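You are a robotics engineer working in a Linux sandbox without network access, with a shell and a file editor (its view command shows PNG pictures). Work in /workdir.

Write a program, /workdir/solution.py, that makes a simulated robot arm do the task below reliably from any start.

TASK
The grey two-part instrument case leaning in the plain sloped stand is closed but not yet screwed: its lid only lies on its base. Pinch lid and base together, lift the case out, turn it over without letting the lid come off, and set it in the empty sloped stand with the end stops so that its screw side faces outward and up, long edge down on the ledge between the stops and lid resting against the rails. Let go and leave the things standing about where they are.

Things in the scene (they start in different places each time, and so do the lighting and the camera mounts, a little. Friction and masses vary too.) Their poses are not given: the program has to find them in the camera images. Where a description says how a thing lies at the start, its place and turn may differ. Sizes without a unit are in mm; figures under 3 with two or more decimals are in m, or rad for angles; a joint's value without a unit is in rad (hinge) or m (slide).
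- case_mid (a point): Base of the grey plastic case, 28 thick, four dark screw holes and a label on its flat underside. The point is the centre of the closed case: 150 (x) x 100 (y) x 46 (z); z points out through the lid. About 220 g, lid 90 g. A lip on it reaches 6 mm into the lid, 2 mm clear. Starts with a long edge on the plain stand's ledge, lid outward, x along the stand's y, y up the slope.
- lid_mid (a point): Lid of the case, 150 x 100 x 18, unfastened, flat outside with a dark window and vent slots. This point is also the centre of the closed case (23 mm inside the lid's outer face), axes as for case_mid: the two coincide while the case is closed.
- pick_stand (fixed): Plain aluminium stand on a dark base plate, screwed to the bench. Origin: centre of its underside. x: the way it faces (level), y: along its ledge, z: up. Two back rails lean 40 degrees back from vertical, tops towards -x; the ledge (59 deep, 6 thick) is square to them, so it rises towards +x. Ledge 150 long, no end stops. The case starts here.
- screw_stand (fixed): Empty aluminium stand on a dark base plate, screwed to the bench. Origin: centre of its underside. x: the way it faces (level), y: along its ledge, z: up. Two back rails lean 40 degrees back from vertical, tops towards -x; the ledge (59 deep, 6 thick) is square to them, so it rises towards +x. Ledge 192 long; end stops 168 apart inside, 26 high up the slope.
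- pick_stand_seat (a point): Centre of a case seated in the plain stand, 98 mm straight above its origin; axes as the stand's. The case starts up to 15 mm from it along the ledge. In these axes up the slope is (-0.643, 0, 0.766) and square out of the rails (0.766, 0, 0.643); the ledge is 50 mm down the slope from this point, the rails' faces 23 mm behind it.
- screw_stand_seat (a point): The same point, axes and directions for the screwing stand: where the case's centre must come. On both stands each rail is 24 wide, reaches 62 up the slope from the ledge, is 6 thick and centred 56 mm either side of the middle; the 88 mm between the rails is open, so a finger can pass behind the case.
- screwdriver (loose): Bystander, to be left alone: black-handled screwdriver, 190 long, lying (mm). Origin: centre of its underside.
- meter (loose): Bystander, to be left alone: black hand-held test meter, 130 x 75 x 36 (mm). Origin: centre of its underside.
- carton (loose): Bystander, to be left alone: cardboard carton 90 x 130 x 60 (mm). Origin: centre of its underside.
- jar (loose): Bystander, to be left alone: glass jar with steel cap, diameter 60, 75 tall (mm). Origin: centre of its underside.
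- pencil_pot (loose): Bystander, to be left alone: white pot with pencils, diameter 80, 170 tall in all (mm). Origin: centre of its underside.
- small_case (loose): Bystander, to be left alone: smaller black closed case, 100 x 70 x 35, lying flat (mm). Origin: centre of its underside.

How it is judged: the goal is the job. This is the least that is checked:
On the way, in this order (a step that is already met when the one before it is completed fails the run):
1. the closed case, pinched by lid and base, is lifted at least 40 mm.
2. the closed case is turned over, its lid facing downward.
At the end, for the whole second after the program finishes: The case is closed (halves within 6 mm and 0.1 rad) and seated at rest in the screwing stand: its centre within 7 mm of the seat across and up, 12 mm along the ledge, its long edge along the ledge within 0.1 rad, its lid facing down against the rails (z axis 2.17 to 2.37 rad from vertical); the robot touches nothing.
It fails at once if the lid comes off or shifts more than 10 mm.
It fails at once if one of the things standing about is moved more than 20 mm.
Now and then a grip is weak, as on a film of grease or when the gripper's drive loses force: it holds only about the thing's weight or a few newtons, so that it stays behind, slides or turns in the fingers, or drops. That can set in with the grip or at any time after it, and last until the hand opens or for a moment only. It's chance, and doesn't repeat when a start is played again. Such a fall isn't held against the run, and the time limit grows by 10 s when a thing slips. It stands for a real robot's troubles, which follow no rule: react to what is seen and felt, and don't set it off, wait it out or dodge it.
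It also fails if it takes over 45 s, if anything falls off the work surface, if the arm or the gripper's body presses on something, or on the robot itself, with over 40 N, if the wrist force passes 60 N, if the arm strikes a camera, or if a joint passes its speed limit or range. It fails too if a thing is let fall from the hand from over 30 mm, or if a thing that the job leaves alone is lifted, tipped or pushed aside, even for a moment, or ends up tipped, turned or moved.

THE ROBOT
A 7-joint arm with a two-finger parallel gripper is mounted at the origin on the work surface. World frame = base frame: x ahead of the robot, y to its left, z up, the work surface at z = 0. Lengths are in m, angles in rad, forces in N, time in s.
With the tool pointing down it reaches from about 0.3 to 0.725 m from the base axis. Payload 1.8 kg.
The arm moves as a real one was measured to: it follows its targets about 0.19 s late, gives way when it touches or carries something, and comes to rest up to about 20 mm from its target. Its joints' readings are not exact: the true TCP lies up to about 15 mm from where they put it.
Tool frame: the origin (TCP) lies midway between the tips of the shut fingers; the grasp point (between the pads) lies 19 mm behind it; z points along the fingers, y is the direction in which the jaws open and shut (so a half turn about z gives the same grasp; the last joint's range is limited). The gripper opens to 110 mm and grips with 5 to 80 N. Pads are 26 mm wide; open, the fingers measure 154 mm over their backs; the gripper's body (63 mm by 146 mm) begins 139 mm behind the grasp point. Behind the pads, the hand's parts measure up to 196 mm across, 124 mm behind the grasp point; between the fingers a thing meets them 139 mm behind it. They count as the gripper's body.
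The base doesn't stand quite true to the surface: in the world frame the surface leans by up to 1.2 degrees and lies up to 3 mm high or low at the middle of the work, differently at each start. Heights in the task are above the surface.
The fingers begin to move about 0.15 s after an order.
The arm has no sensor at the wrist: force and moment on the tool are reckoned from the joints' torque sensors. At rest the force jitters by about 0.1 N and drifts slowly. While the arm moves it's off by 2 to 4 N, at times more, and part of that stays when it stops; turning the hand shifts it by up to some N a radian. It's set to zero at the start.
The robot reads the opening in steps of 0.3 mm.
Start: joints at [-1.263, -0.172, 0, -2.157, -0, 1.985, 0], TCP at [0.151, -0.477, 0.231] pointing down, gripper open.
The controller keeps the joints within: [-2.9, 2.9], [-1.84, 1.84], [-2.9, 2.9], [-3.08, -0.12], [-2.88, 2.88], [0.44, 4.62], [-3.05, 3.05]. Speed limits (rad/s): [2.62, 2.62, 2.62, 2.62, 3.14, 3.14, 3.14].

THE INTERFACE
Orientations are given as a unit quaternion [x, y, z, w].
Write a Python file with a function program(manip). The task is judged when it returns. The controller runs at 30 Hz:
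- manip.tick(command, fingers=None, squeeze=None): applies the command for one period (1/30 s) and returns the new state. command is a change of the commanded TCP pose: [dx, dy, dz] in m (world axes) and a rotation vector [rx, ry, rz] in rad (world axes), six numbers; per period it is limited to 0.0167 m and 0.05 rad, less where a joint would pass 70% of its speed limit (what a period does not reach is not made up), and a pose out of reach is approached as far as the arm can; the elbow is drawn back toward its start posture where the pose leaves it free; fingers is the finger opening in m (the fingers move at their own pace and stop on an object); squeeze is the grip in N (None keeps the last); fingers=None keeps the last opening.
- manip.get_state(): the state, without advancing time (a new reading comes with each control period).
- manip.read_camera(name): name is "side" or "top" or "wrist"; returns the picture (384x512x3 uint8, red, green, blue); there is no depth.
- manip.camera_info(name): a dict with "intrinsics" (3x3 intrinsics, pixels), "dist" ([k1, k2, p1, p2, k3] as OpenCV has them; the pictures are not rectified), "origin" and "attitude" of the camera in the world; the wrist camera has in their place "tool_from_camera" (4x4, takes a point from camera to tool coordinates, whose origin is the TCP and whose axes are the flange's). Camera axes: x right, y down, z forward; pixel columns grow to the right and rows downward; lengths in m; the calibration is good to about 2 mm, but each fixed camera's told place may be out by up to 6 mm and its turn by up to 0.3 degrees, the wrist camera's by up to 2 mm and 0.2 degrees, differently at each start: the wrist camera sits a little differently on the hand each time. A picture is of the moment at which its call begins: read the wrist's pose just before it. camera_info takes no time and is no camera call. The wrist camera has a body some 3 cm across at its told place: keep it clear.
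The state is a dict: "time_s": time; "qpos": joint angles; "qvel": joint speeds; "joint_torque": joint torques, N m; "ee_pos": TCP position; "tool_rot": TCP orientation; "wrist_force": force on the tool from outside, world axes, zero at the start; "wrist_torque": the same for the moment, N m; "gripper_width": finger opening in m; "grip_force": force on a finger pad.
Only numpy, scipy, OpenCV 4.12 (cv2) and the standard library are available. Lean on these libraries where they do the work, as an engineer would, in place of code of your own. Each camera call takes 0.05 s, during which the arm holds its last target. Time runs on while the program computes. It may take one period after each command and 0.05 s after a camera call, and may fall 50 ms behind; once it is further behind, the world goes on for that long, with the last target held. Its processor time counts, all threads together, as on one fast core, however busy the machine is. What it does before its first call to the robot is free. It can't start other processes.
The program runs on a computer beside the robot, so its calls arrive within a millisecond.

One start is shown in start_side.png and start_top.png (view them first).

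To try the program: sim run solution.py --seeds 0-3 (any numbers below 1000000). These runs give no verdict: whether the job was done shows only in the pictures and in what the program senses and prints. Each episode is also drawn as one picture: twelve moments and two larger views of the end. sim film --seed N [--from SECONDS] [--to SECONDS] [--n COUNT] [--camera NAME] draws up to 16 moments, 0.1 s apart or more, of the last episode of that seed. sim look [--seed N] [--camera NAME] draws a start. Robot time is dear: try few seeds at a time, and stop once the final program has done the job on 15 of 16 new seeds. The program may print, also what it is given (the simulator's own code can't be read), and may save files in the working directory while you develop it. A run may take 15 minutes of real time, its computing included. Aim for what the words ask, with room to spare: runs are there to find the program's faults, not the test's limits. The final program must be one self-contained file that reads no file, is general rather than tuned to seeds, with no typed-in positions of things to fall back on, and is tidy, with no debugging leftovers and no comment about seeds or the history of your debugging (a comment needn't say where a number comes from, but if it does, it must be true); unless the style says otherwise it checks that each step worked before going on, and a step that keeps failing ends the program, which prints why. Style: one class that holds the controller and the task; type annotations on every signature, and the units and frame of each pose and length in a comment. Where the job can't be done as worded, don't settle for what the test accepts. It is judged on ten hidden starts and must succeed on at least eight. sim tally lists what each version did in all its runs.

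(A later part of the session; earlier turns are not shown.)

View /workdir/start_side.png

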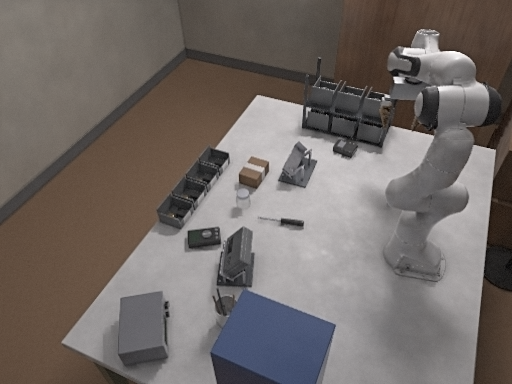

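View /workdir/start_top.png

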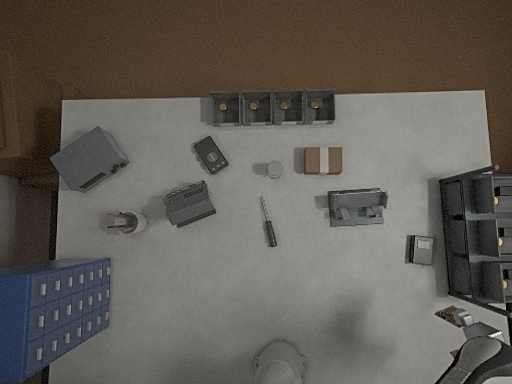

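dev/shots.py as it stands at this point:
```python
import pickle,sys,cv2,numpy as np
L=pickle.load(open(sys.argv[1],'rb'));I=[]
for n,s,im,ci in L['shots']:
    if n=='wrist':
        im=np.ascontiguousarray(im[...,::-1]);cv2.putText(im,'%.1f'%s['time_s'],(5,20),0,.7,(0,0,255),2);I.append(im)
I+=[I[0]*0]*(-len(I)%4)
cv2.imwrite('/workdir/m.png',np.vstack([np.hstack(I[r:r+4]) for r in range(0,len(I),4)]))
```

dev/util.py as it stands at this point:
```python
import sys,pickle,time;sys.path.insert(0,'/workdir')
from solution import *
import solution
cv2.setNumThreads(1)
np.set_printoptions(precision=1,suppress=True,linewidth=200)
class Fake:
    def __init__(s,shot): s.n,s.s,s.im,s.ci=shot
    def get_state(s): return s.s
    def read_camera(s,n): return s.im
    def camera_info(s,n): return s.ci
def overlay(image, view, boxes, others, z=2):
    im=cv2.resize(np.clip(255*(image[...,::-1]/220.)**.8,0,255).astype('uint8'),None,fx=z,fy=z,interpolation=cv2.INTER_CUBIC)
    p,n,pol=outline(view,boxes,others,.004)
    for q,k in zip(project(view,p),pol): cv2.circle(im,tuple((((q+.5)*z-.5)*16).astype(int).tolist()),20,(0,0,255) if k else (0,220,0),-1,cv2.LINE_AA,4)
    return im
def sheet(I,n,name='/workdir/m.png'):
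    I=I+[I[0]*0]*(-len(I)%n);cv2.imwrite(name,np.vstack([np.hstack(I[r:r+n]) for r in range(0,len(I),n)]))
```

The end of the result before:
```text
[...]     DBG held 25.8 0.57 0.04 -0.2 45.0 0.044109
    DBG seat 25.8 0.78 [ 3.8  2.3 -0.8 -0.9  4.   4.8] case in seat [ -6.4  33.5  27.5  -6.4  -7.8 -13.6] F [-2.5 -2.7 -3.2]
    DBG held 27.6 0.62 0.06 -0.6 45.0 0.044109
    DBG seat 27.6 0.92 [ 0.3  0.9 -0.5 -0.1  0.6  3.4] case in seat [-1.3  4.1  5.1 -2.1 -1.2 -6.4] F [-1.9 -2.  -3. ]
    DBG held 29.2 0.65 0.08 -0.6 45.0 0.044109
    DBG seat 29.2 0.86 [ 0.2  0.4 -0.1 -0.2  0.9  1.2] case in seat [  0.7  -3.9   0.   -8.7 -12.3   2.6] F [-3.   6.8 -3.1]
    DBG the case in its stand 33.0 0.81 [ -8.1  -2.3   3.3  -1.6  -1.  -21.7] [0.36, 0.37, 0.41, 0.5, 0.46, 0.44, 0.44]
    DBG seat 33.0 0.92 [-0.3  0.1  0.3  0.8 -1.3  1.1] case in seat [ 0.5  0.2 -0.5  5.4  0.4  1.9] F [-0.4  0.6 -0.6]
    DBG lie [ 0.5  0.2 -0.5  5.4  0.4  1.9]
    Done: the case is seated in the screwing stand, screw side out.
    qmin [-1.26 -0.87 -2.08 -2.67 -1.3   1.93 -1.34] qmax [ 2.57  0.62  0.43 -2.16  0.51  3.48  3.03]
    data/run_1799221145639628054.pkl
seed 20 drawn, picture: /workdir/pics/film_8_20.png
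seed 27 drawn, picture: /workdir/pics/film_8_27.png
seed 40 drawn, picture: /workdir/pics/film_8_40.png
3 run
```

View /workdir/pics/film_8_20.png

```bash
cd /workdir; python3 dev/shots.py data/run_1799221142414845018.pkl; cat > dev/trk.py <<'E'
from util import *
L=pickle.load(open(sys.argv[1],'rb'));a,b,st=float(sys.argv[2]),float(sys.argv[3]),int(sys.argv[4])
for i,(c,f,s) in enumerate(L['ticks']):
    if a<=s['time_s']<=b and i%st==0:
        T=pose(s['ee_pos'],Rotation.from_quat(s['tool_rot']).as_rotvec())
        print('%.1f'%s['time_s'],np.array2string(s['qpos'],precision=2),1e3*offset(L['aim'][max(i-5,0)],T),'trim',(1e3*L['trim'][i]).round(),'F',s['wrist_force'],'%.1f %.1f'%(s['gripper_width']*1e3,s['grip_force']))
E
cd dev; python3 trk.py ../data/run_1799221137195887225.pkl 21 29 5; echo; python3 trk.py ../data/run_1799221145639628054.pkl 10 30 8
```

View /workdir/m.png

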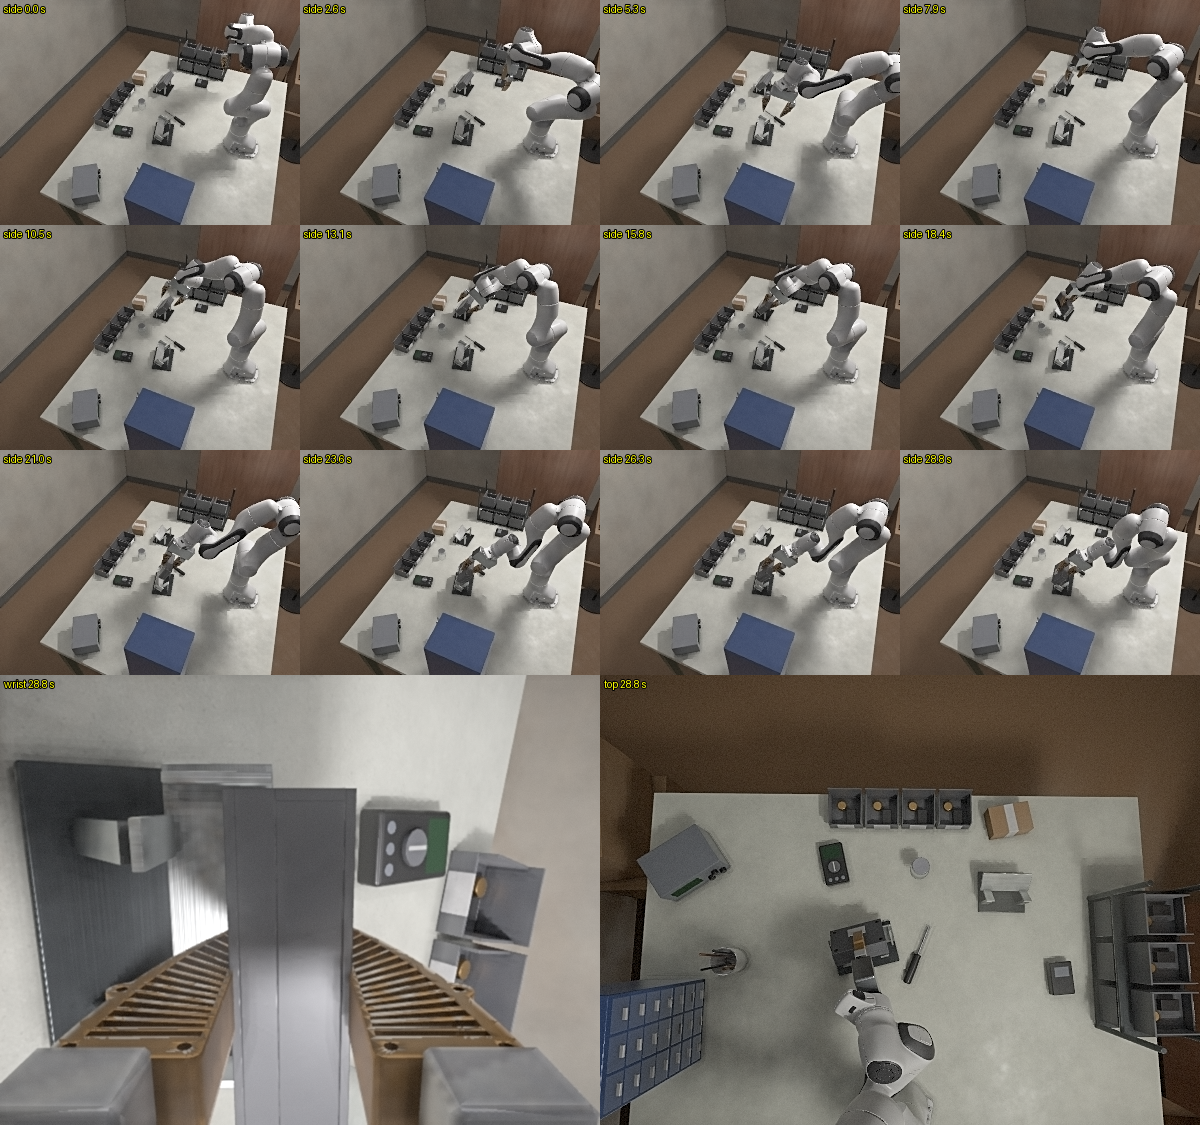

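```text
21.1 [ 0.21 -0.6   0.03 -2.92  0.01  2.81 -1.56] [ 0.4 -9.9  0.8 41.   1.1 23.9] trim [  1.   2.  11.  -5. -26.   8.] F [ 0.8 -7.1 -3.7] 43.8 45.0
21.2 [ 0.21 -0.6   0.03 -2.92  0.01  2.83 -1.57] [ 0.2 -5.4  0.4 23.3 -0.2 12.8] trim [  2.   2.  12.  -6. -30.  10.] F [ 0.7 -6.9 -3.3] 43.8 45.0
21.5 [ 0.21 -0.6   0.03 -2.93  0.01  2.84 -1.57] [ 0.2 -4.9  0.6 19.8 -0.8  8.9] trim [  2.   2.  12.  -6. -30.  10.] F [ 0.  -6.4 -3.6] 43.8 45.0
21.7 [ 0.21 -0.6   0.03 -2.93  0.01  2.84 -1.57] [ 0.1 -4.2  0.4 16.9 -1.   7.9] trim [  3.   3.  13.  -5. -35.  12.] F [-0.2 -6.3 -3.6] 43.8 45.0
21.8 [ 0.21 -0.6   0.03 -2.94  0.01  2.88 -1.57] [-0.1 -1.3 -1.2 10.7 -1.8  6. ] trim [  4.   3.  13.  -5. -39.  14.] F [ 0.1 -6.1 -2.8] 43.8 45.0
22.0 [ 0.21 -0.6   0.03 -2.98  0.01  2.94 -1.57] [-0.5  0.1 -3.3  5.6 -3.2  3.8] trim [  4.   3.  13.  -5. -41.  15.] F [-0.5 -6.9 -2.3] 43.8 45.0
22.2 [ 0.21 -0.6   0.03 -3.02  0.01  3.01 -1.57] [-0.9 -0.4 -4.4  2.  -4.6  1.7] trim [  5.   3.  12.  -4. -42.  16.] F [-0.3 -6.4 -1.8] 43.8 45.0
22.3 [ 0.21 -0.57  0.03 -3.05  0.01  3.1  -1.57] [-1.  -1.2 -4.1  0.3 -5.5 -0.1] trim [  5.   4.  11.  -4. -42.  17.] F [-0.1 -5.5 -3.5] 43.8 45.0
22.5 [ 0.21 -0.54  0.01 -3.07 -0.07  3.18 -1.54] [ -0.2   0.1  -3.3   4.3  -5.5 -18.7] trim [  6.   4.  11.  -2. -42.  18.] F [-0.4 -6.8 -3.7] 43.8 45.0
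22.7 [ 0.17 -0.49 -0.03 -3.07 -0.35  3.25 -1.34] [  2.9   7.2  -3.9   1.6  -4.4 -29.1] trim [  6.   4.  10.   2. -42.  14.] F [ 0.5 -4.9 -2.5] 43.8 45.0
22.8 [ 0.02 -0.44  0.04 -3.07 -0.58  3.36 -1.16] [  0.4  10.4  -3.9  -5.5  -6.4 -22.8] trim [  5.   3.   8.   7. -41.   9.] F [ 1.2 -7.3 -3.1] 43.8 45.0
23.0 [-0.16 -0.4   0.18 -3.07 -0.69  3.45 -1.06] [ -2.7   6.6  -1.2  -2.6  -7.7 -13.2] trim [  5.   3.   6.  10. -39.   7.] F [ 0.3 -6.4 -3.2] 43.8 45.0
23.2 [-0.24 -0.38  0.24 -3.07 -0.72  3.48 -1.03] [-4.8  0.4  2.1  4.8 -6.8 -5.7] trim [  4.   3.   6.  11. -39.   7.] F [ 1.  -6.9 -3.6] 43.8 45.0
23.3 [-0.25 -0.38  0.25 -3.07 -0.73  3.49 -1.01] [-2.5 -0.9  2.6  5.3 -2.5 -3.3] trim [  3.   5.   7.  15. -41.   7.] F [ 1.1 -6.9 -3.1] 43.8 45.0
23.5 [-0.27 -0.38  0.27 -3.07 -0.75  3.5  -0.99] [ 1.3 -1.6  2.4  4.4  4.2 -1. ] trim [  3.   5.   8.  17. -42.   7.] F [ 0.9 -7.3 -3.6] 43.8 45.0
23.7 [-0.27 -0.38  0.27 -3.07 -0.76  3.5  -0.98] [ 2.2 -2.2  2.3  4.6  6.   0.7] trim [  3.   5.   9.  16. -44.   6.] F [ 1.  -7.3 -3.4] 43.8 45.0
23.8 [-0.27 -0.38  0.27 -3.07 -0.77  3.5  -0.98] [ 2.  -2.7  2.2  5.   6.5  2.1] trim [  3.   4.  10.  14. -46.   4.] F [ 1.2 -7.2 -3.8] 43.8 45.0
24.0 [-0.28 -0.38  0.27 -3.07 -0.77  3.5  -0.97] [ 1.7 -2.6  1.9  4.7  6.2  2.4] trim [  4.   3.  12.  12. -49.   3.] F [ 0.9 -7.2 -4.1] 43.8 45.0
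24.3 [-0.28 -0.39  0.27 -3.07 -0.77  3.5  -0.97] [ 1.5 -0.3  0.6 -0.6  4.4  1.1] trim [  4.   3.  13.  10. -52.   2.] F [ 1.6 -7.5 -4. ] 43.8 45.0
24.4 [-0.28 -0.39  0.28 -3.07 -0.77  3.5  -0.97] [ 0.8  0.6 -0.1 -2.   2.3  0.2] trim [  4.   2.  13.   9. -52.   2.] F [ 0.7 -7.2 -4.2] 43.8 45.0
24.6 [-0.34 -0.39  0.33 -3.07 -0.77  3.52 -0.96] [ 0.7  3.1 -2.8 -5.7 -1.5 -5.5] trim [  4.   2.  13.   8. -51.   1.] F [ 0.5 -6.4 -3.8] 43.8 45.0
24.8 [-0.44 -0.39  0.44 -3.07 -0.77  3.56 -0.95] [  0.3   5.3  -5.6  -9.5  -6.1 -13.3] trim [  4.   2.  12.  10. -49.   0.] F [ 0.  -7.  -2.9] 43.8 45.0
24.9 [-0.54 -0.37  0.55 -3.07 -0.75  3.59 -0.95] [-1.   7.2 -5.5 -9.4 -8.7 -9. ] trim [  4.   2.  10.  12. -46.  -1.] F [ 1.9 -6.3 -2.9] 43.8 45.0
25.1 [-0.62 -0.34  0.63 -3.05 -0.74  3.62 -0.95] [ -3.   13.5  -3.4 -11.2  -4.7   2.6] trim [  4.   2.  10.  12. -46.  -1.] F [ 0.3 -6.3 -4.4] 43.8 45.0
25.3 [-0.62 -0.34  0.62 -3.05 -0.76  3.62 -0.94] [-2.   7.3  2.4 -8.4  1.5  6.8] trim [  4.   2.  10.  12. -46.  -1.] F [ 2.2 -6.2 -3.6] 43.8 45.0
25.4 [-0.59 -0.36  0.55 -3.05 -0.87  3.62 -0.87] [ 1.9 -1.1  3.5 -6.6 19.5  8.7] trim [  4.   2.  10.  12. -46.  -1.] F [ 0.7 -6.8 -4.6] 43.8 45.0
25.6 [-0.52 -0.39  0.45 -3.04 -0.99  3.59 -0.78] [ 3.1 -6.8  2.9 -3.9 24.1  9.4] trim [  4.   2.  10.  12. -46.  -1.] F [ 0.2 -7.1 -4.5] 43.8 45.0
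25.8 [-0.46 -0.42  0.37 -3.03 -1.08  3.56 -0.7 ] [ 3.4 -5.4  1.8 -8.3 20.8  8.3] trim [  4.   2.  10.  12. -46.  -1.] F [ 1.2 -6.7 -3.2] 43.8 45.0
25.9 [-0.44 -0.43  0.35 -3.02 -1.1   3.55 -0.68] [  3.6  -1.3  -0.5 -14.8  17.8   8.1] trim [  4.   2.  10.  12. -46.  -1.] F [ 0.7 -7.5 -2.8] 43.8 45.0
26.2 [-0.44 -0.43  0.35 -3.02 -1.11  3.55 -0.67] [  3.   -1.5  -0.7 -14.1  16.6   8.6] trim [  4.   1.  10.  10. -45.  -1.] F [ 0.4 -8.  -2.9] 43.8 45.0
26.4 [-0.44 -0.43  0.35 -3.02 -1.11  3.54 -0.67] [  2.5  -1.   -1.4 -12.8  15.    8.6] trim [  5.   1.  10.   5. -43.  -2.] F [ 0.9 -7.6 -2.7] 43.8 45.0
26.5 [-0.45 -0.43  0.36 -3.02 -1.1   3.54 -0.68] [  3.7   2.   -3.6 -11.9  13.7   9.3] trim [  5.   0.  10.   0. -41.  -3.] F [ 0.6 -7.5 -3.1] 43.8 45.0
26.7 [-0.47 -0.43  0.4  -3.02 -1.06  3.54 -0.69] [  3.8   5.3  -3.9 -11.    5.2   7.8] trim [  6.  -1.   8.  -4. -39.  -4.] F [ 0.8 -6.7 -1.3] 43.8 45.0
26.9 [-0.49 -0.43  0.44 -3.03 -1.02  3.54 -0.72] [ 1.2  3.9 -3.  -4.5 -5.1  5.1] trim [  6.  -1.   8.  -5. -38.  -4.] F [ 1.  -7.  -1.9] 43.8 45.0
27.0 [-0.5  -0.43  0.45 -3.03 -1.02  3.54 -0.73] [-0.5  1.8 -2.  -0.5 -8.2  4.8] trim [  5.  -1.   7.  -5. -38.  -1.] F [ 0.1 -6.9 -2.4] 43.8 45.0
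27.2 [-0.5  -0.42  0.45 -3.03 -1.01  3.54 -0.73] [-1.3  1.2 -1.4  0.9 -9.6  3.4] trim [  5.  -1.   7.  -5. -38.  -1.] F [-0.  -6.5 -2.5] 43.8 45.0
27.4 [-0.51 -0.42  0.45 -3.03 -1.01  3.54 -0.74] [ -1.5   0.8  -1.    1.9 -10.2   2.7] trim [  5.  -1.   7.  -4. -38.   0.] F [-0.1 -6.5 -2.1] 43.8 45.0
27.6 [-0.52 -0.42  0.48 -3.03 -0.97  3.55 -0.76] [ -2.5   1.3  -0.8   3.9 -15.    1. ] trim [  5.  -0.   7.  -2. -38.   3.] F [ 0.9 -6.6 -2.2] 43.8 45.0
27.8 [-0.57 -0.41  0.54 -3.04 -0.91  3.57 -0.8 ] [ -1.7   1.6  -1.3   4.1 -13.5  -0.2] trim [  5.   0.   6.   1. -38.   5.] F [ 0.7 -5.2 -3.1] 43.8 45.0
27.9 [-0.62 -0.39  0.61 -3.04 -0.86  3.6  -0.84] [-2.2  5.  -1.   2.8 -9.7 -4.1] trim [  5.   1.   6.   4. -38.   7.] F [ 0.  -5.5 -3.1] 43.8 45.0
28.1 [-0.69 -0.35  0.68 -3.02 -0.83  3.62 -0.88] [-4.  16.2  0.6 -6.2 -3.2 -5.9] trim [  4.   1.   4.   6. -38.   8.] F [ 1.1 -6.4 -2.2] 43.8 45.0
28.3 [-0.8  -0.33  0.81 -3.01 -0.77  3.66 -0.9 ] [ -0.8  22.7   3.4 -13.5   4.7   0.6] trim [ -0.   1.   2.   7. -36.   7.] F [ 1.8 -5.8 -2.5] 43.8 45.0
28.4 [-0.94 -0.33  0.97 -3.   -0.76  3.71 -0.9 ] [  2.9  28.5   5.4 -22.9  14.1  -7.1] trim [ -4.   0.  -1.   5. -33.   7.] F [ 2.2 -5.5 -2. ] 43.8 45.0
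28.6 [-1.03 -0.35  1.05 -3.   -0.76  3.74 -0.88] [  0.6  28.2   7.1 -25.7  10.1  -6.1] trim [ -4.   0.  -1.   5. -33.   7.] F [ 1.4 -5.2 -2.9] 43.8 45.0
28.8 [-1.07 -0.37  1.1  -2.99 -0.77  3.76 -0.85] [  0.8  30.1   7.2 -32.    8.3  -1.5] trim [-15.  -3.  -7.   1. -22.   2.] F [-0.  -6.  -3.2] 43.8 45.0

10.2 [-0.55 -0.24  0.19 -2.43 -0.11  2.51  1.98] [  2.2   5.1  -0.4 -10.3   2.4  -5.3] trim [  4.  -2.   3.  -5. -11.  -1.] F [-0.7 -0.4  0.2] 110.4 0.0
10.8 [-0.54 -0.24  0.17 -2.43 -0.12  2.51  1.99] [  2.1   5.1  -0.4 -10.1   2.   -5.3] trim [  5.  -2.   3.  -6. -12.  -1.] F [-0.8 -0.5 -0.1] 110.4 0.0
11.1 [-0.54 -0.23  0.17 -2.43 -0.14  2.54  2.  ] [ 1.1 -0.1 -3.4 -5.5  2.8 -4.1] trim [  6.  -2.   3.  -7. -15.  -2.] F [-1.2 -1.9  0.4] 110.4 0.0
11.3 [-0.54 -0.19  0.17 -2.46 -0.22  2.66  2.07] [-1.9 -3.  -3.7 -5.9  2.8 -4. ] trim [  6.  -2.   2.  -7. -17.  -3.] F [ 0.1 -0.   0.2] 110.4 0.0
11.6 [-0.57 -0.13  0.17 -2.5  -0.39  2.81  2.21] [ 0.2 -1.3 -0.6 -5.6  7.9 -4. ] trim [  6.  -3.   1.  -7. -20.  -4.] F [-0.9  0.5 -1.3] 110.4 0.0
11.9 [-0.64 -0.06  0.19 -2.52 -0.73  2.94  2.5 ] [ 4.4 -0.5 -0.5  2.8 16.9 -6.5] trim [  6.  -2.   1.  -4. -23.  -3.] F [ 0.4 -0.8 -0.5] 110.4 0.0
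12.1 [-0.66  0.01  0.16 -2.47 -1.22  3.01  2.93] [ 4.4  5.6 -4.2 -1.4 14.  -1.9] trim [  7.  -1.   1.   1. -26.  -2.] F [-1.3  0.1 -1.4] 110.4 0.0
12.4 [-0.3   0.06 -0.24 -2.43 -1.3   3.05  3.01] [  8.4  -1.5 -14.3 -52.4   5.8  11.4] trim [ 10.  -1.  -1.  -1. -31.   1.] F [ 0.1 -1.7 -0.2] 110.4 0.0
12.7 [ 0.17  0.11 -0.71 -2.43 -1.29  3.1   3.03] [  3.4   0.5 -20.6 -82.8  -1.5   2.7] trim [ 13.  -1.  -3.  -9. -40.   3.] F [ 0.5 -0.8  0.1] 110.4 0.0
12.9 [ 0.36  0.15 -0.9  -2.42 -1.27  3.14  3.03] [ -0.7   1.3 -18.2 -80.   -4.8   5.2] trim [ 18.  -5.  -9. -32. -69.   3.] F [ 1.1 -0.5  0.3] 110.4 0.0
13.2 [ 0.65  0.33 -1.21 -2.45 -1.1   3.34  3.  ] [ -0.6   8.   -8.3 -64.2 -18.4  34.5] trim [  25.  -11.  -16.  -79. -103.    8.] F [-1.6  0.5 -1.6] 110.4 0.0
13.5 [ 0.75  0.51 -1.28 -2.47 -0.88  3.45  2.89] [-6.3  0.4  4.5 -6.2  5.1  3.5] trim [  28.  -16.  -15. -115. -116.   17.] F [-0.3  0.7 -0.1] 110.4 0.0
13.7 [ 0.77  0.55 -1.28 -2.49 -0.74  3.48  2.77] [ -0.1  -7.4   7.4  23.8  21.9 -18.1] trim [  22.  -16.  -13. -106. -119.   19.] F [-0.5 -0.3 -0.5] 110.4 0.0
14.0 [ 0.77  0.52 -1.28 -2.52 -0.64  3.48  2.65] [  8.8  -9.6   3.5  28.3  22.2 -18.7] trim [  20.  -12.  -13.  -91. -118.   20.] F [-0.7 -1.6  0.2] 110.4 0.0
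14.3 [ 0.77  0.48 -1.26 -2.55 -0.55  3.48  2.56] [  3.4  -7.8  -0.1  27.2   4.5 -14.1] trim [  20.  -11.  -14.  -86. -118.   20.] F [-0.1 -1.4 -0.1] 110.4 0.0
14.6 [ 0.76  0.46 -1.23 -2.56 -0.46  3.48  2.47] [ -0.1  -4.9  -1.1  23.8  -1.4 -11. ] trim [  18.   -8.  -17.  -71. -109.   14.] F [ 0.5 -0.2 -0.7] 110.4 0.0
14.8 [ 0.74  0.43 -1.19 -2.57 -0.39  3.45  2.4 ] [-0.4 -0.7  0.   8.5 -0.1 -4. ] trim [  17.   -7.  -18.  -64. -104.   10.] F [-0.  -0.3 -1.3] 110.4 0.0
15.1 [ 0.73  0.41 -1.16 -2.57 -0.32  3.45  2.33] [-0.3 -1.1 -0.4  6.2 -2.2 -1. ] trim [  17.   -7.  -18.  -64. -104.   10.] F [ 0.1  0.  -1.2] 110.4 0.0
15.4 [ 0.72  0.4  -1.13 -2.58 -0.24  3.44  2.26] [-0.5 -0.7 -0.3  5.8 -2.  -0.9] trim [  17.   -7.  -18.  -64. -104.   10.] F [ 0.1 -0.3 -0.7] 110.4 0.0
15.7 [ 0.71  0.39 -1.11 -2.58 -0.19  3.44  2.22] [-0.3 -0.2 -0.   4.8 -1.1 -1. ] trim [  17.   -7.  -18.  -64. -104.   10.] F [ 0.  -1.  -3.4] 51.4 0.2
16.1 [ 0.7   0.38 -1.08 -2.59 -0.13  3.44  2.15] [-0.3  4.2 -0.  -1.6 -0.8 -1.7] trim [  17.   -7.  -18.  -64. -104.   10.] F [-1.7  0.4 -0.4] 44.1 45.0
16.3 [ 0.71  0.36 -1.08 -2.59 -0.07  3.43  2.1 ] [ 3.2  5.1  4.9 -4.9  6.8 -1.8] trim [  17.   -7.  -18.  -64. -104.   10.] F [-0.5 -1.  -3.4] 44.1 45.0
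16.6 [ 0.8   0.33 -1.15 -2.61 -0.    3.4   2.03] [ 2.9  4.1  5.2 -4.2  8.5 -2.4] trim [  17.   -7.  -18.  -64. -104.   10.] F [ 0.6 -0.3 -3.4] 44.1 45.0
17.0 [ 0.83  0.31 -1.17 -2.62  0.05  3.39  1.98] [  1.8   6.6   2.  -10.9   3.4  -1.2] trim [  17.   -7.  -18.  -64. -104.   10.] F [ 1.1  0.2 -3.7] 44.1 45.0
17.2 [ 0.93  0.29 -1.27 -2.62  0.1   3.33  1.92] [ 8.4 11.7  3.7 -8.  17.  -2.7] trim [  17.   -7.  -18.  -64. -104.   10.] F [ 0.3 -0.4 -4.7] 44.1 45.0
17.5 [ 1.16  0.26 -1.51 -2.57  0.14  3.18  1.85] [ 6.7  9.7  2.1 -4.  13.3  0.6] trim [  17.   -7.  -18.  -64. -104.   10.] F [ 0.4 -0.2 -2.6] 44.1 45.0
17.8 [ 1.36  0.24 -1.72 -2.52  0.19  3.03  1.78] [  5.   12.5   2.8 -10.7   4.3   5.3] trim [  17.   -7.  -18.  -64. -104.   10.] F [-0.1 -2.4 -4.5] 44.1 45.0
18.0 [ 1.45  0.25 -1.82 -2.46  0.26  2.9   1.71] [  1.4  14.6   6.  -17.1 -11.6   8.8] trim [  17.   -7.  -18.  -64. -104.   10.] F [ 1.1 -1.5 -3.4] 44.1 45.0
18.4 [ 1.46  0.26 -1.84 -2.43  0.31  2.85  1.67] [  0.2  11.6   4.  -18.8 -16.9   9. ] trim [  17.   -7.  -18.  -64. -104.   10.] F [-1.3 -1.4 -3.6] 44.1 45.0
18.6 [ 1.46  0.28 -1.84 -2.43  0.33  2.84  1.63] [  1.4  11.6   4.6 -21.6 -14.5   8.7] trim [  17.   -7.  -18.  -64. -104.   10.] F [-1.  -2.2 -3.4] 44.1 45.0
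18.9 [ 1.52  0.31 -1.86 -2.43  0.35  2.82  1.53] [ -3.3   8.5   6.3 -23.3  -9.5  18.4] trim [  17.   -7.  -18.  -64. -104.   10.] F [-0.3 -1.2 -3.8] 44.1 45.0
19.1 [ 1.62  0.36 -1.9  -2.45  0.35  2.79  1.37] [ -6.9   5.6   7.7 -24.6  10.2  27.8] trim [  17.   -7.  -18.  -64. -104.   10.] F [-0.4 -1.5 -3. ] 44.1 45.0
19.4 [ 1.75  0.42 -1.95 -2.49  0.35  2.78  1.18] [ -9.9   2.2   8.6 -30.3  35.9  39.2] trim [  17.   -7.  -18.  -64. -104.   10.] F [-0.5 -1.2 -3.5] 44.1 45.0
19.7 [ 1.88  0.49 -1.98 -2.53  0.34  2.78  0.98] [-11.4  -2.2   8.3 -44.   63.3  46.8] trim [  17.   -7.  -18.  -64. -104.   10.] F [-0.5 -0.1 -3. ] 44.1 45.0
19.9 [ 2.    0.54 -1.99 -2.56  0.3   2.78  0.79] [-11.2  -4.    8.  -74.7  84.2  46.7] trim [  17.   -7.  -18.  -64. -104.   10.] F [ 0.3 -1.2 -4. ] 44.1 45.0
20.2 [ 2.1   0.58 -2.   -2.59  0.26  2.78  0.6 ] [ -11.9   -4.6    7.7 -114.3   86.8   46.3] trim [  17.   -7.  -18.  -64. -104.   10.] F [ 0.1 -1.3 -2.5] 44.1 45.0
20.5 [ 2.2   0.61 -2.   -2.62  0.2   2.79  0.41] [ -11.6   -5.4    6.6 -150.3   79.3   45.7] trim [  17.   -7.  -18.  -64. -104.   10.] F [-1.   0.3 -3.4] 44.1 45.0
20.8 [ 2.29  0.62 -2.   -2.64  0.14  2.82  0.22] [  -9.6   -5.5    5.1 -177.4   68.1   44.5] trim [  17.   -7.  -18.  -64. -104.   10.] F [-1.8 -1.1 -3.3] 44.1 45.0
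21.0 [ 2.35  0.62 -1.98 -2.66  0.08  2.87  0.03] [  -8.2   -5.2    3.9 -202.2   48.6   41.5] trim [  17.   -7.  -18.  -64. -104.   10.] F [-0.6 -1.3 -4.2] 44.1 45.0
21.3 [ 2.4   0.62 -1.96 -2.67  0.01  2.91 -0.16] [  -7.8   -4.2    1.8 -227.2   19.9   36.4] trim [  17.   -7.  -18.  -64. -104.   10.] F [-1.3 -2.2 -3. ] 44.1 45.0
21.6 [ 2.42  0.6  -1.93 -2.67 -0.06  2.96 -0.35] [  -8.2   -5.5    1.3 -234.4  -12.7   30.3] trim [  17.   -7.  -18.  -64. -104.   10.] F [-0.6 -0.7 -4.4] 44.1 45.0
21.8 [ 2.43  0.57 -1.9  -2.67 -0.12  3.   -0.51] [ -10.1   -9.7    2.7 -226.9  -39.    22.1] trim [  17.   -7.  -18.  -64. -104.   10.] F [-0.7 -2.2 -3.6] 44.1 45.0
22.1 [ 2.43  0.56 -1.87 -2.66 -0.13  3.02 -0.63] [  -7.3  -13.5    2.4 -216.   -50.5   11.9] trim [  17.   -7.  -18.  -64. -104.   10.] F [-0.  -1.5 -2.9] 44.1 45.0
22.4 [ 2.43  0.55 -1.86 -2.66 -0.13  3.03 -0.68] [  -4.4  -14.9    2.1 -212.   -52.5   -9.1] trim [  17.   -7.  -18.  -64. -104.   10.] F [-0.6 -1.5 -2.4] 44.1 45.0
22.6 [ 2.43  0.51 -1.89 -2.63 -0.11  2.99 -0.75] [  -4.3   -7.3    0.6 -182.1  -49.1  -22. ] trim [ 25.  -5. -12. -12.  43.  18.] F [-1.7 -1.5 -4.6] 44.1 45.0
22.9 [ 2.45  0.38 -1.97 -2.51 -0.03  2.83 -0.91] [ -3.5   8.7  -1.7 -58.6 -17.8  -1.3] trim [ 27.  -2. -12.  31. 144.  22.] F [ 0.4 -1.2 -2.1] 44.1 45.0
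23.1 [ 2.45  0.31 -1.99 -2.46  0.04  2.77 -1.  ] [ 4.8  4.3  3.1 19.3 27.8  7.4] trim [ 27.  -2. -12.  31. 144.  22.] F [ 0.4 -1.  -2.6] 44.1 45.0
23.5 [ 2.43  0.32 -1.96 -2.46  0.11  2.77 -1.05] [ 9.9 -0.9  4.2 33.6 42.1  6.6] trim [ 27.  -3. -12.  27. 141.  21.] F [-0.6 -3.  -2.7] 44.1 45.0
23.8 [ 2.41  0.34 -1.93 -2.46  0.14  2.77 -1.07] [10.   0.5  1.2 39.7 35.2  6. ] trim [ 26.  -7. -10.  10. 129.  15.] F [-0.4 -2.7 -1.6] 44.1 45.0
24.1 [ 2.37  0.38 -1.87 -2.5   0.17  2.82 -1.07] [ 8.3 -1.1 -2.2 43.5 19.5 -4.3] trim [ 25. -11. -10.  -2. 113.  10.] F [-0.9 -2.  -3.5] 44.1 45.0
24.3 [ 2.33  0.43 -1.79 -2.56  0.19  2.93 -1.06] [  3.2  -2.7  -1.4  28.1   7.8 -16.3] trim [ 26. -13. -11.  -7.  98.   4.] F [-0.2 -0.3 -2.9] 44.1 45.0
24.6 [ 2.27  0.46 -1.7  -2.61  0.21  3.03 -1.03] [ -0.1  -2.   -0.8  15.3   0.5 -12.4] trim [ 27. -14. -11.  -6.  88.  -2.] F [-0.6 -0.9 -3.3] 44.1 45.0
24.9 [ 2.21  0.5  -1.61 -2.64  0.23  3.12 -0.99] [-1.5 -1.4 -0.5  8.3 -4.3 -7.6] trim [ 28. -14. -10.  -3.  82.  -5.] F [-0.5 -1.1 -5.1] 44.1 45.0
25.1 [ 2.18  0.52 -1.57 -2.65  0.25  3.15 -0.98] [ -3.8  -1.5   0.8   0.4 -12.1  -6.7] trim [ 28. -14. -10.  -3.  81.  -6.] F [-0.7 -0.9 -4.3] 44.1 45.0
25.4 [ 2.18  0.52 -1.57 -2.65  0.25  3.16 -0.98] [ -3.8   0.2   0.6  -4.7 -11.4  -1.4] trim [ 28. -11.  -9.   7.  82.  -3.] F [-1.1 -1.8 -4.2] 44.1 45.0
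25.6 [ 2.18  0.52 -1.56 -2.65  0.26  3.16 -0.98] [-3.1  0.9  0.3 -7.1 -9.2  2.8] trim [28. -8. -9. 13. 85.  2.] F [-0.9 -2.3 -3.9] 44.1 45.0
26.0 [ 2.18  0.52 -1.56 -2.65  0.26  3.16 -0.98] [-2.5  0.6  0.2 -7.3 -8.1  5. ] trim [ 28.  -7. -10.  16.  89.   7.] F [-0.9 -2.7 -3.9] 44.1 45.0
26.3 [ 2.16  0.52 -1.53 -2.65  0.27  3.18 -0.98] [-0.8  1.  -1.6 -7.9 -6.   0.9] trim [ 28.  -6. -10.  17.  92.  10.] F [-0.6 -3.1 -2.8] 44.1 45.0
26.6 [ 2.1   0.52 -1.47 -2.65  0.27  3.21 -0.98] [-2.1  0.6 -1.2 -6.8 -7.5 -6. ] trim [ 28.  -6. -11.  20.  95.  11.] F [-0.4 -1.2 -2.5] 44.1 45.0
26.8 [ 2.03  0.52 -1.4  -2.65  0.27  3.24 -0.98] [ -3.5  -0.4  -0.3  -4.3  -6.9 -10.1] trim [ 28.  -5. -11.  24.  97.  11.] F [-0.  -0.4 -3. ] 44.1 45.0
27.1 [ 1.98  0.52 -1.35 -2.65  0.27  3.26 -0.98] [-2.9 -0.7  0.5 -1.8 -5.2 -8.4] trim [ 28.  -4. -11.  27.  97.  10.] F [-0.9 -1.9 -3.6] 44.1 45.0
27.4 [ 1.98  0.52 -1.34 -2.64  0.28  3.26 -0.98] [-1.7 -0.1  1.1 -2.2 -3.7 -3.5] trim [ 28.  -4. -11.  27.  97.  10.] F [-1.9 -2.  -3.5] 44.1 45.0
27.6 [ 1.98  0.52 -1.34 -2.64  0.28  3.26 -0.98] [-1.1 -0.3  1.  -2.2 -3.   0.6] trim [ 28.  -4. -11.  27.  97.  10.] F [-1.1 -1.8 -3.5] 44.1 45.0
27.9 [ 1.97  0.52 -1.34 -2.64  0.29  3.26 -0.98] [-0.9 -0.6  0.9 -2.  -2.6  4.1] trim [ 28.  -4. -11.  27.  97.  10.] F [-1.  -1.7 -3.4] 44.1 45.0
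28.2 [ 1.96  0.52 -1.32 -2.64  0.29  3.27 -0.98] [-0.5 -0.6  0.6 -1.4 -2.   5.3] trim [ 28.  -4. -11.  27.  97.  10.] F [-0.7 -1.7 -3.8] 44.1 45.0
28.5 [ 1.94  0.52 -1.3  -2.64  0.3   3.28 -0.98] [-0.5 -0.8  0.6 -0.7 -1.6  6.3] trim [ 28.  -4. -11.  27.  97.  10.] F [-1.2 -1.7 -3.7] 44.1 45.0
28.7 [ 1.92  0.52 -1.28 -2.64  0.3   3.3  -0.98] [ 0.1  1.9  0.2 -4.9  1.3  8.5] trim [ 28.  -4. -11.  27.  97.  10.] F [-2.4 -1.7 -2.3] 44.1 45.0
29.0 [ 1.91  0.52 -1.27 -2.64  0.31  3.3  -0.98] [ 1.1  4.  -1.4 -8.3  3.7 11.6] trim [ 28.  -4. -11.  27.  97.  10.] F [-7.7 -2.4  3.2] 44.1 45.0
29.3 [ 1.91  0.52 -1.26 -2.64  0.32  3.31 -0.99] [ 1.1  4.  -1.4 -9.1  4.  11.3] trim [ 28.  -4. -11.  27.  97.  10.] F [-6.8 -2.1  3.1] 44.1 45.0
29.6 [ 1.91  0.52 -1.26 -2.64  0.32  3.31 -0.99] [  2.3   5.3  -1.1 -12.3   6.7  13.4] trim [ 28.  -4. -11.  27.  97.  10.] F [-1.9 -1.7 -0.9] 89.5 0.0
29.9 [ 1.9   0.52 -1.25 -2.63  0.32  3.31 -0.99] [  2.7   6.8  -0.7 -14.    7.6  16.9] trim [ 28.  -4. -11.  27.  97.  10.] F [-1.7 -1.5 -0.6] 109.9 0.0
```

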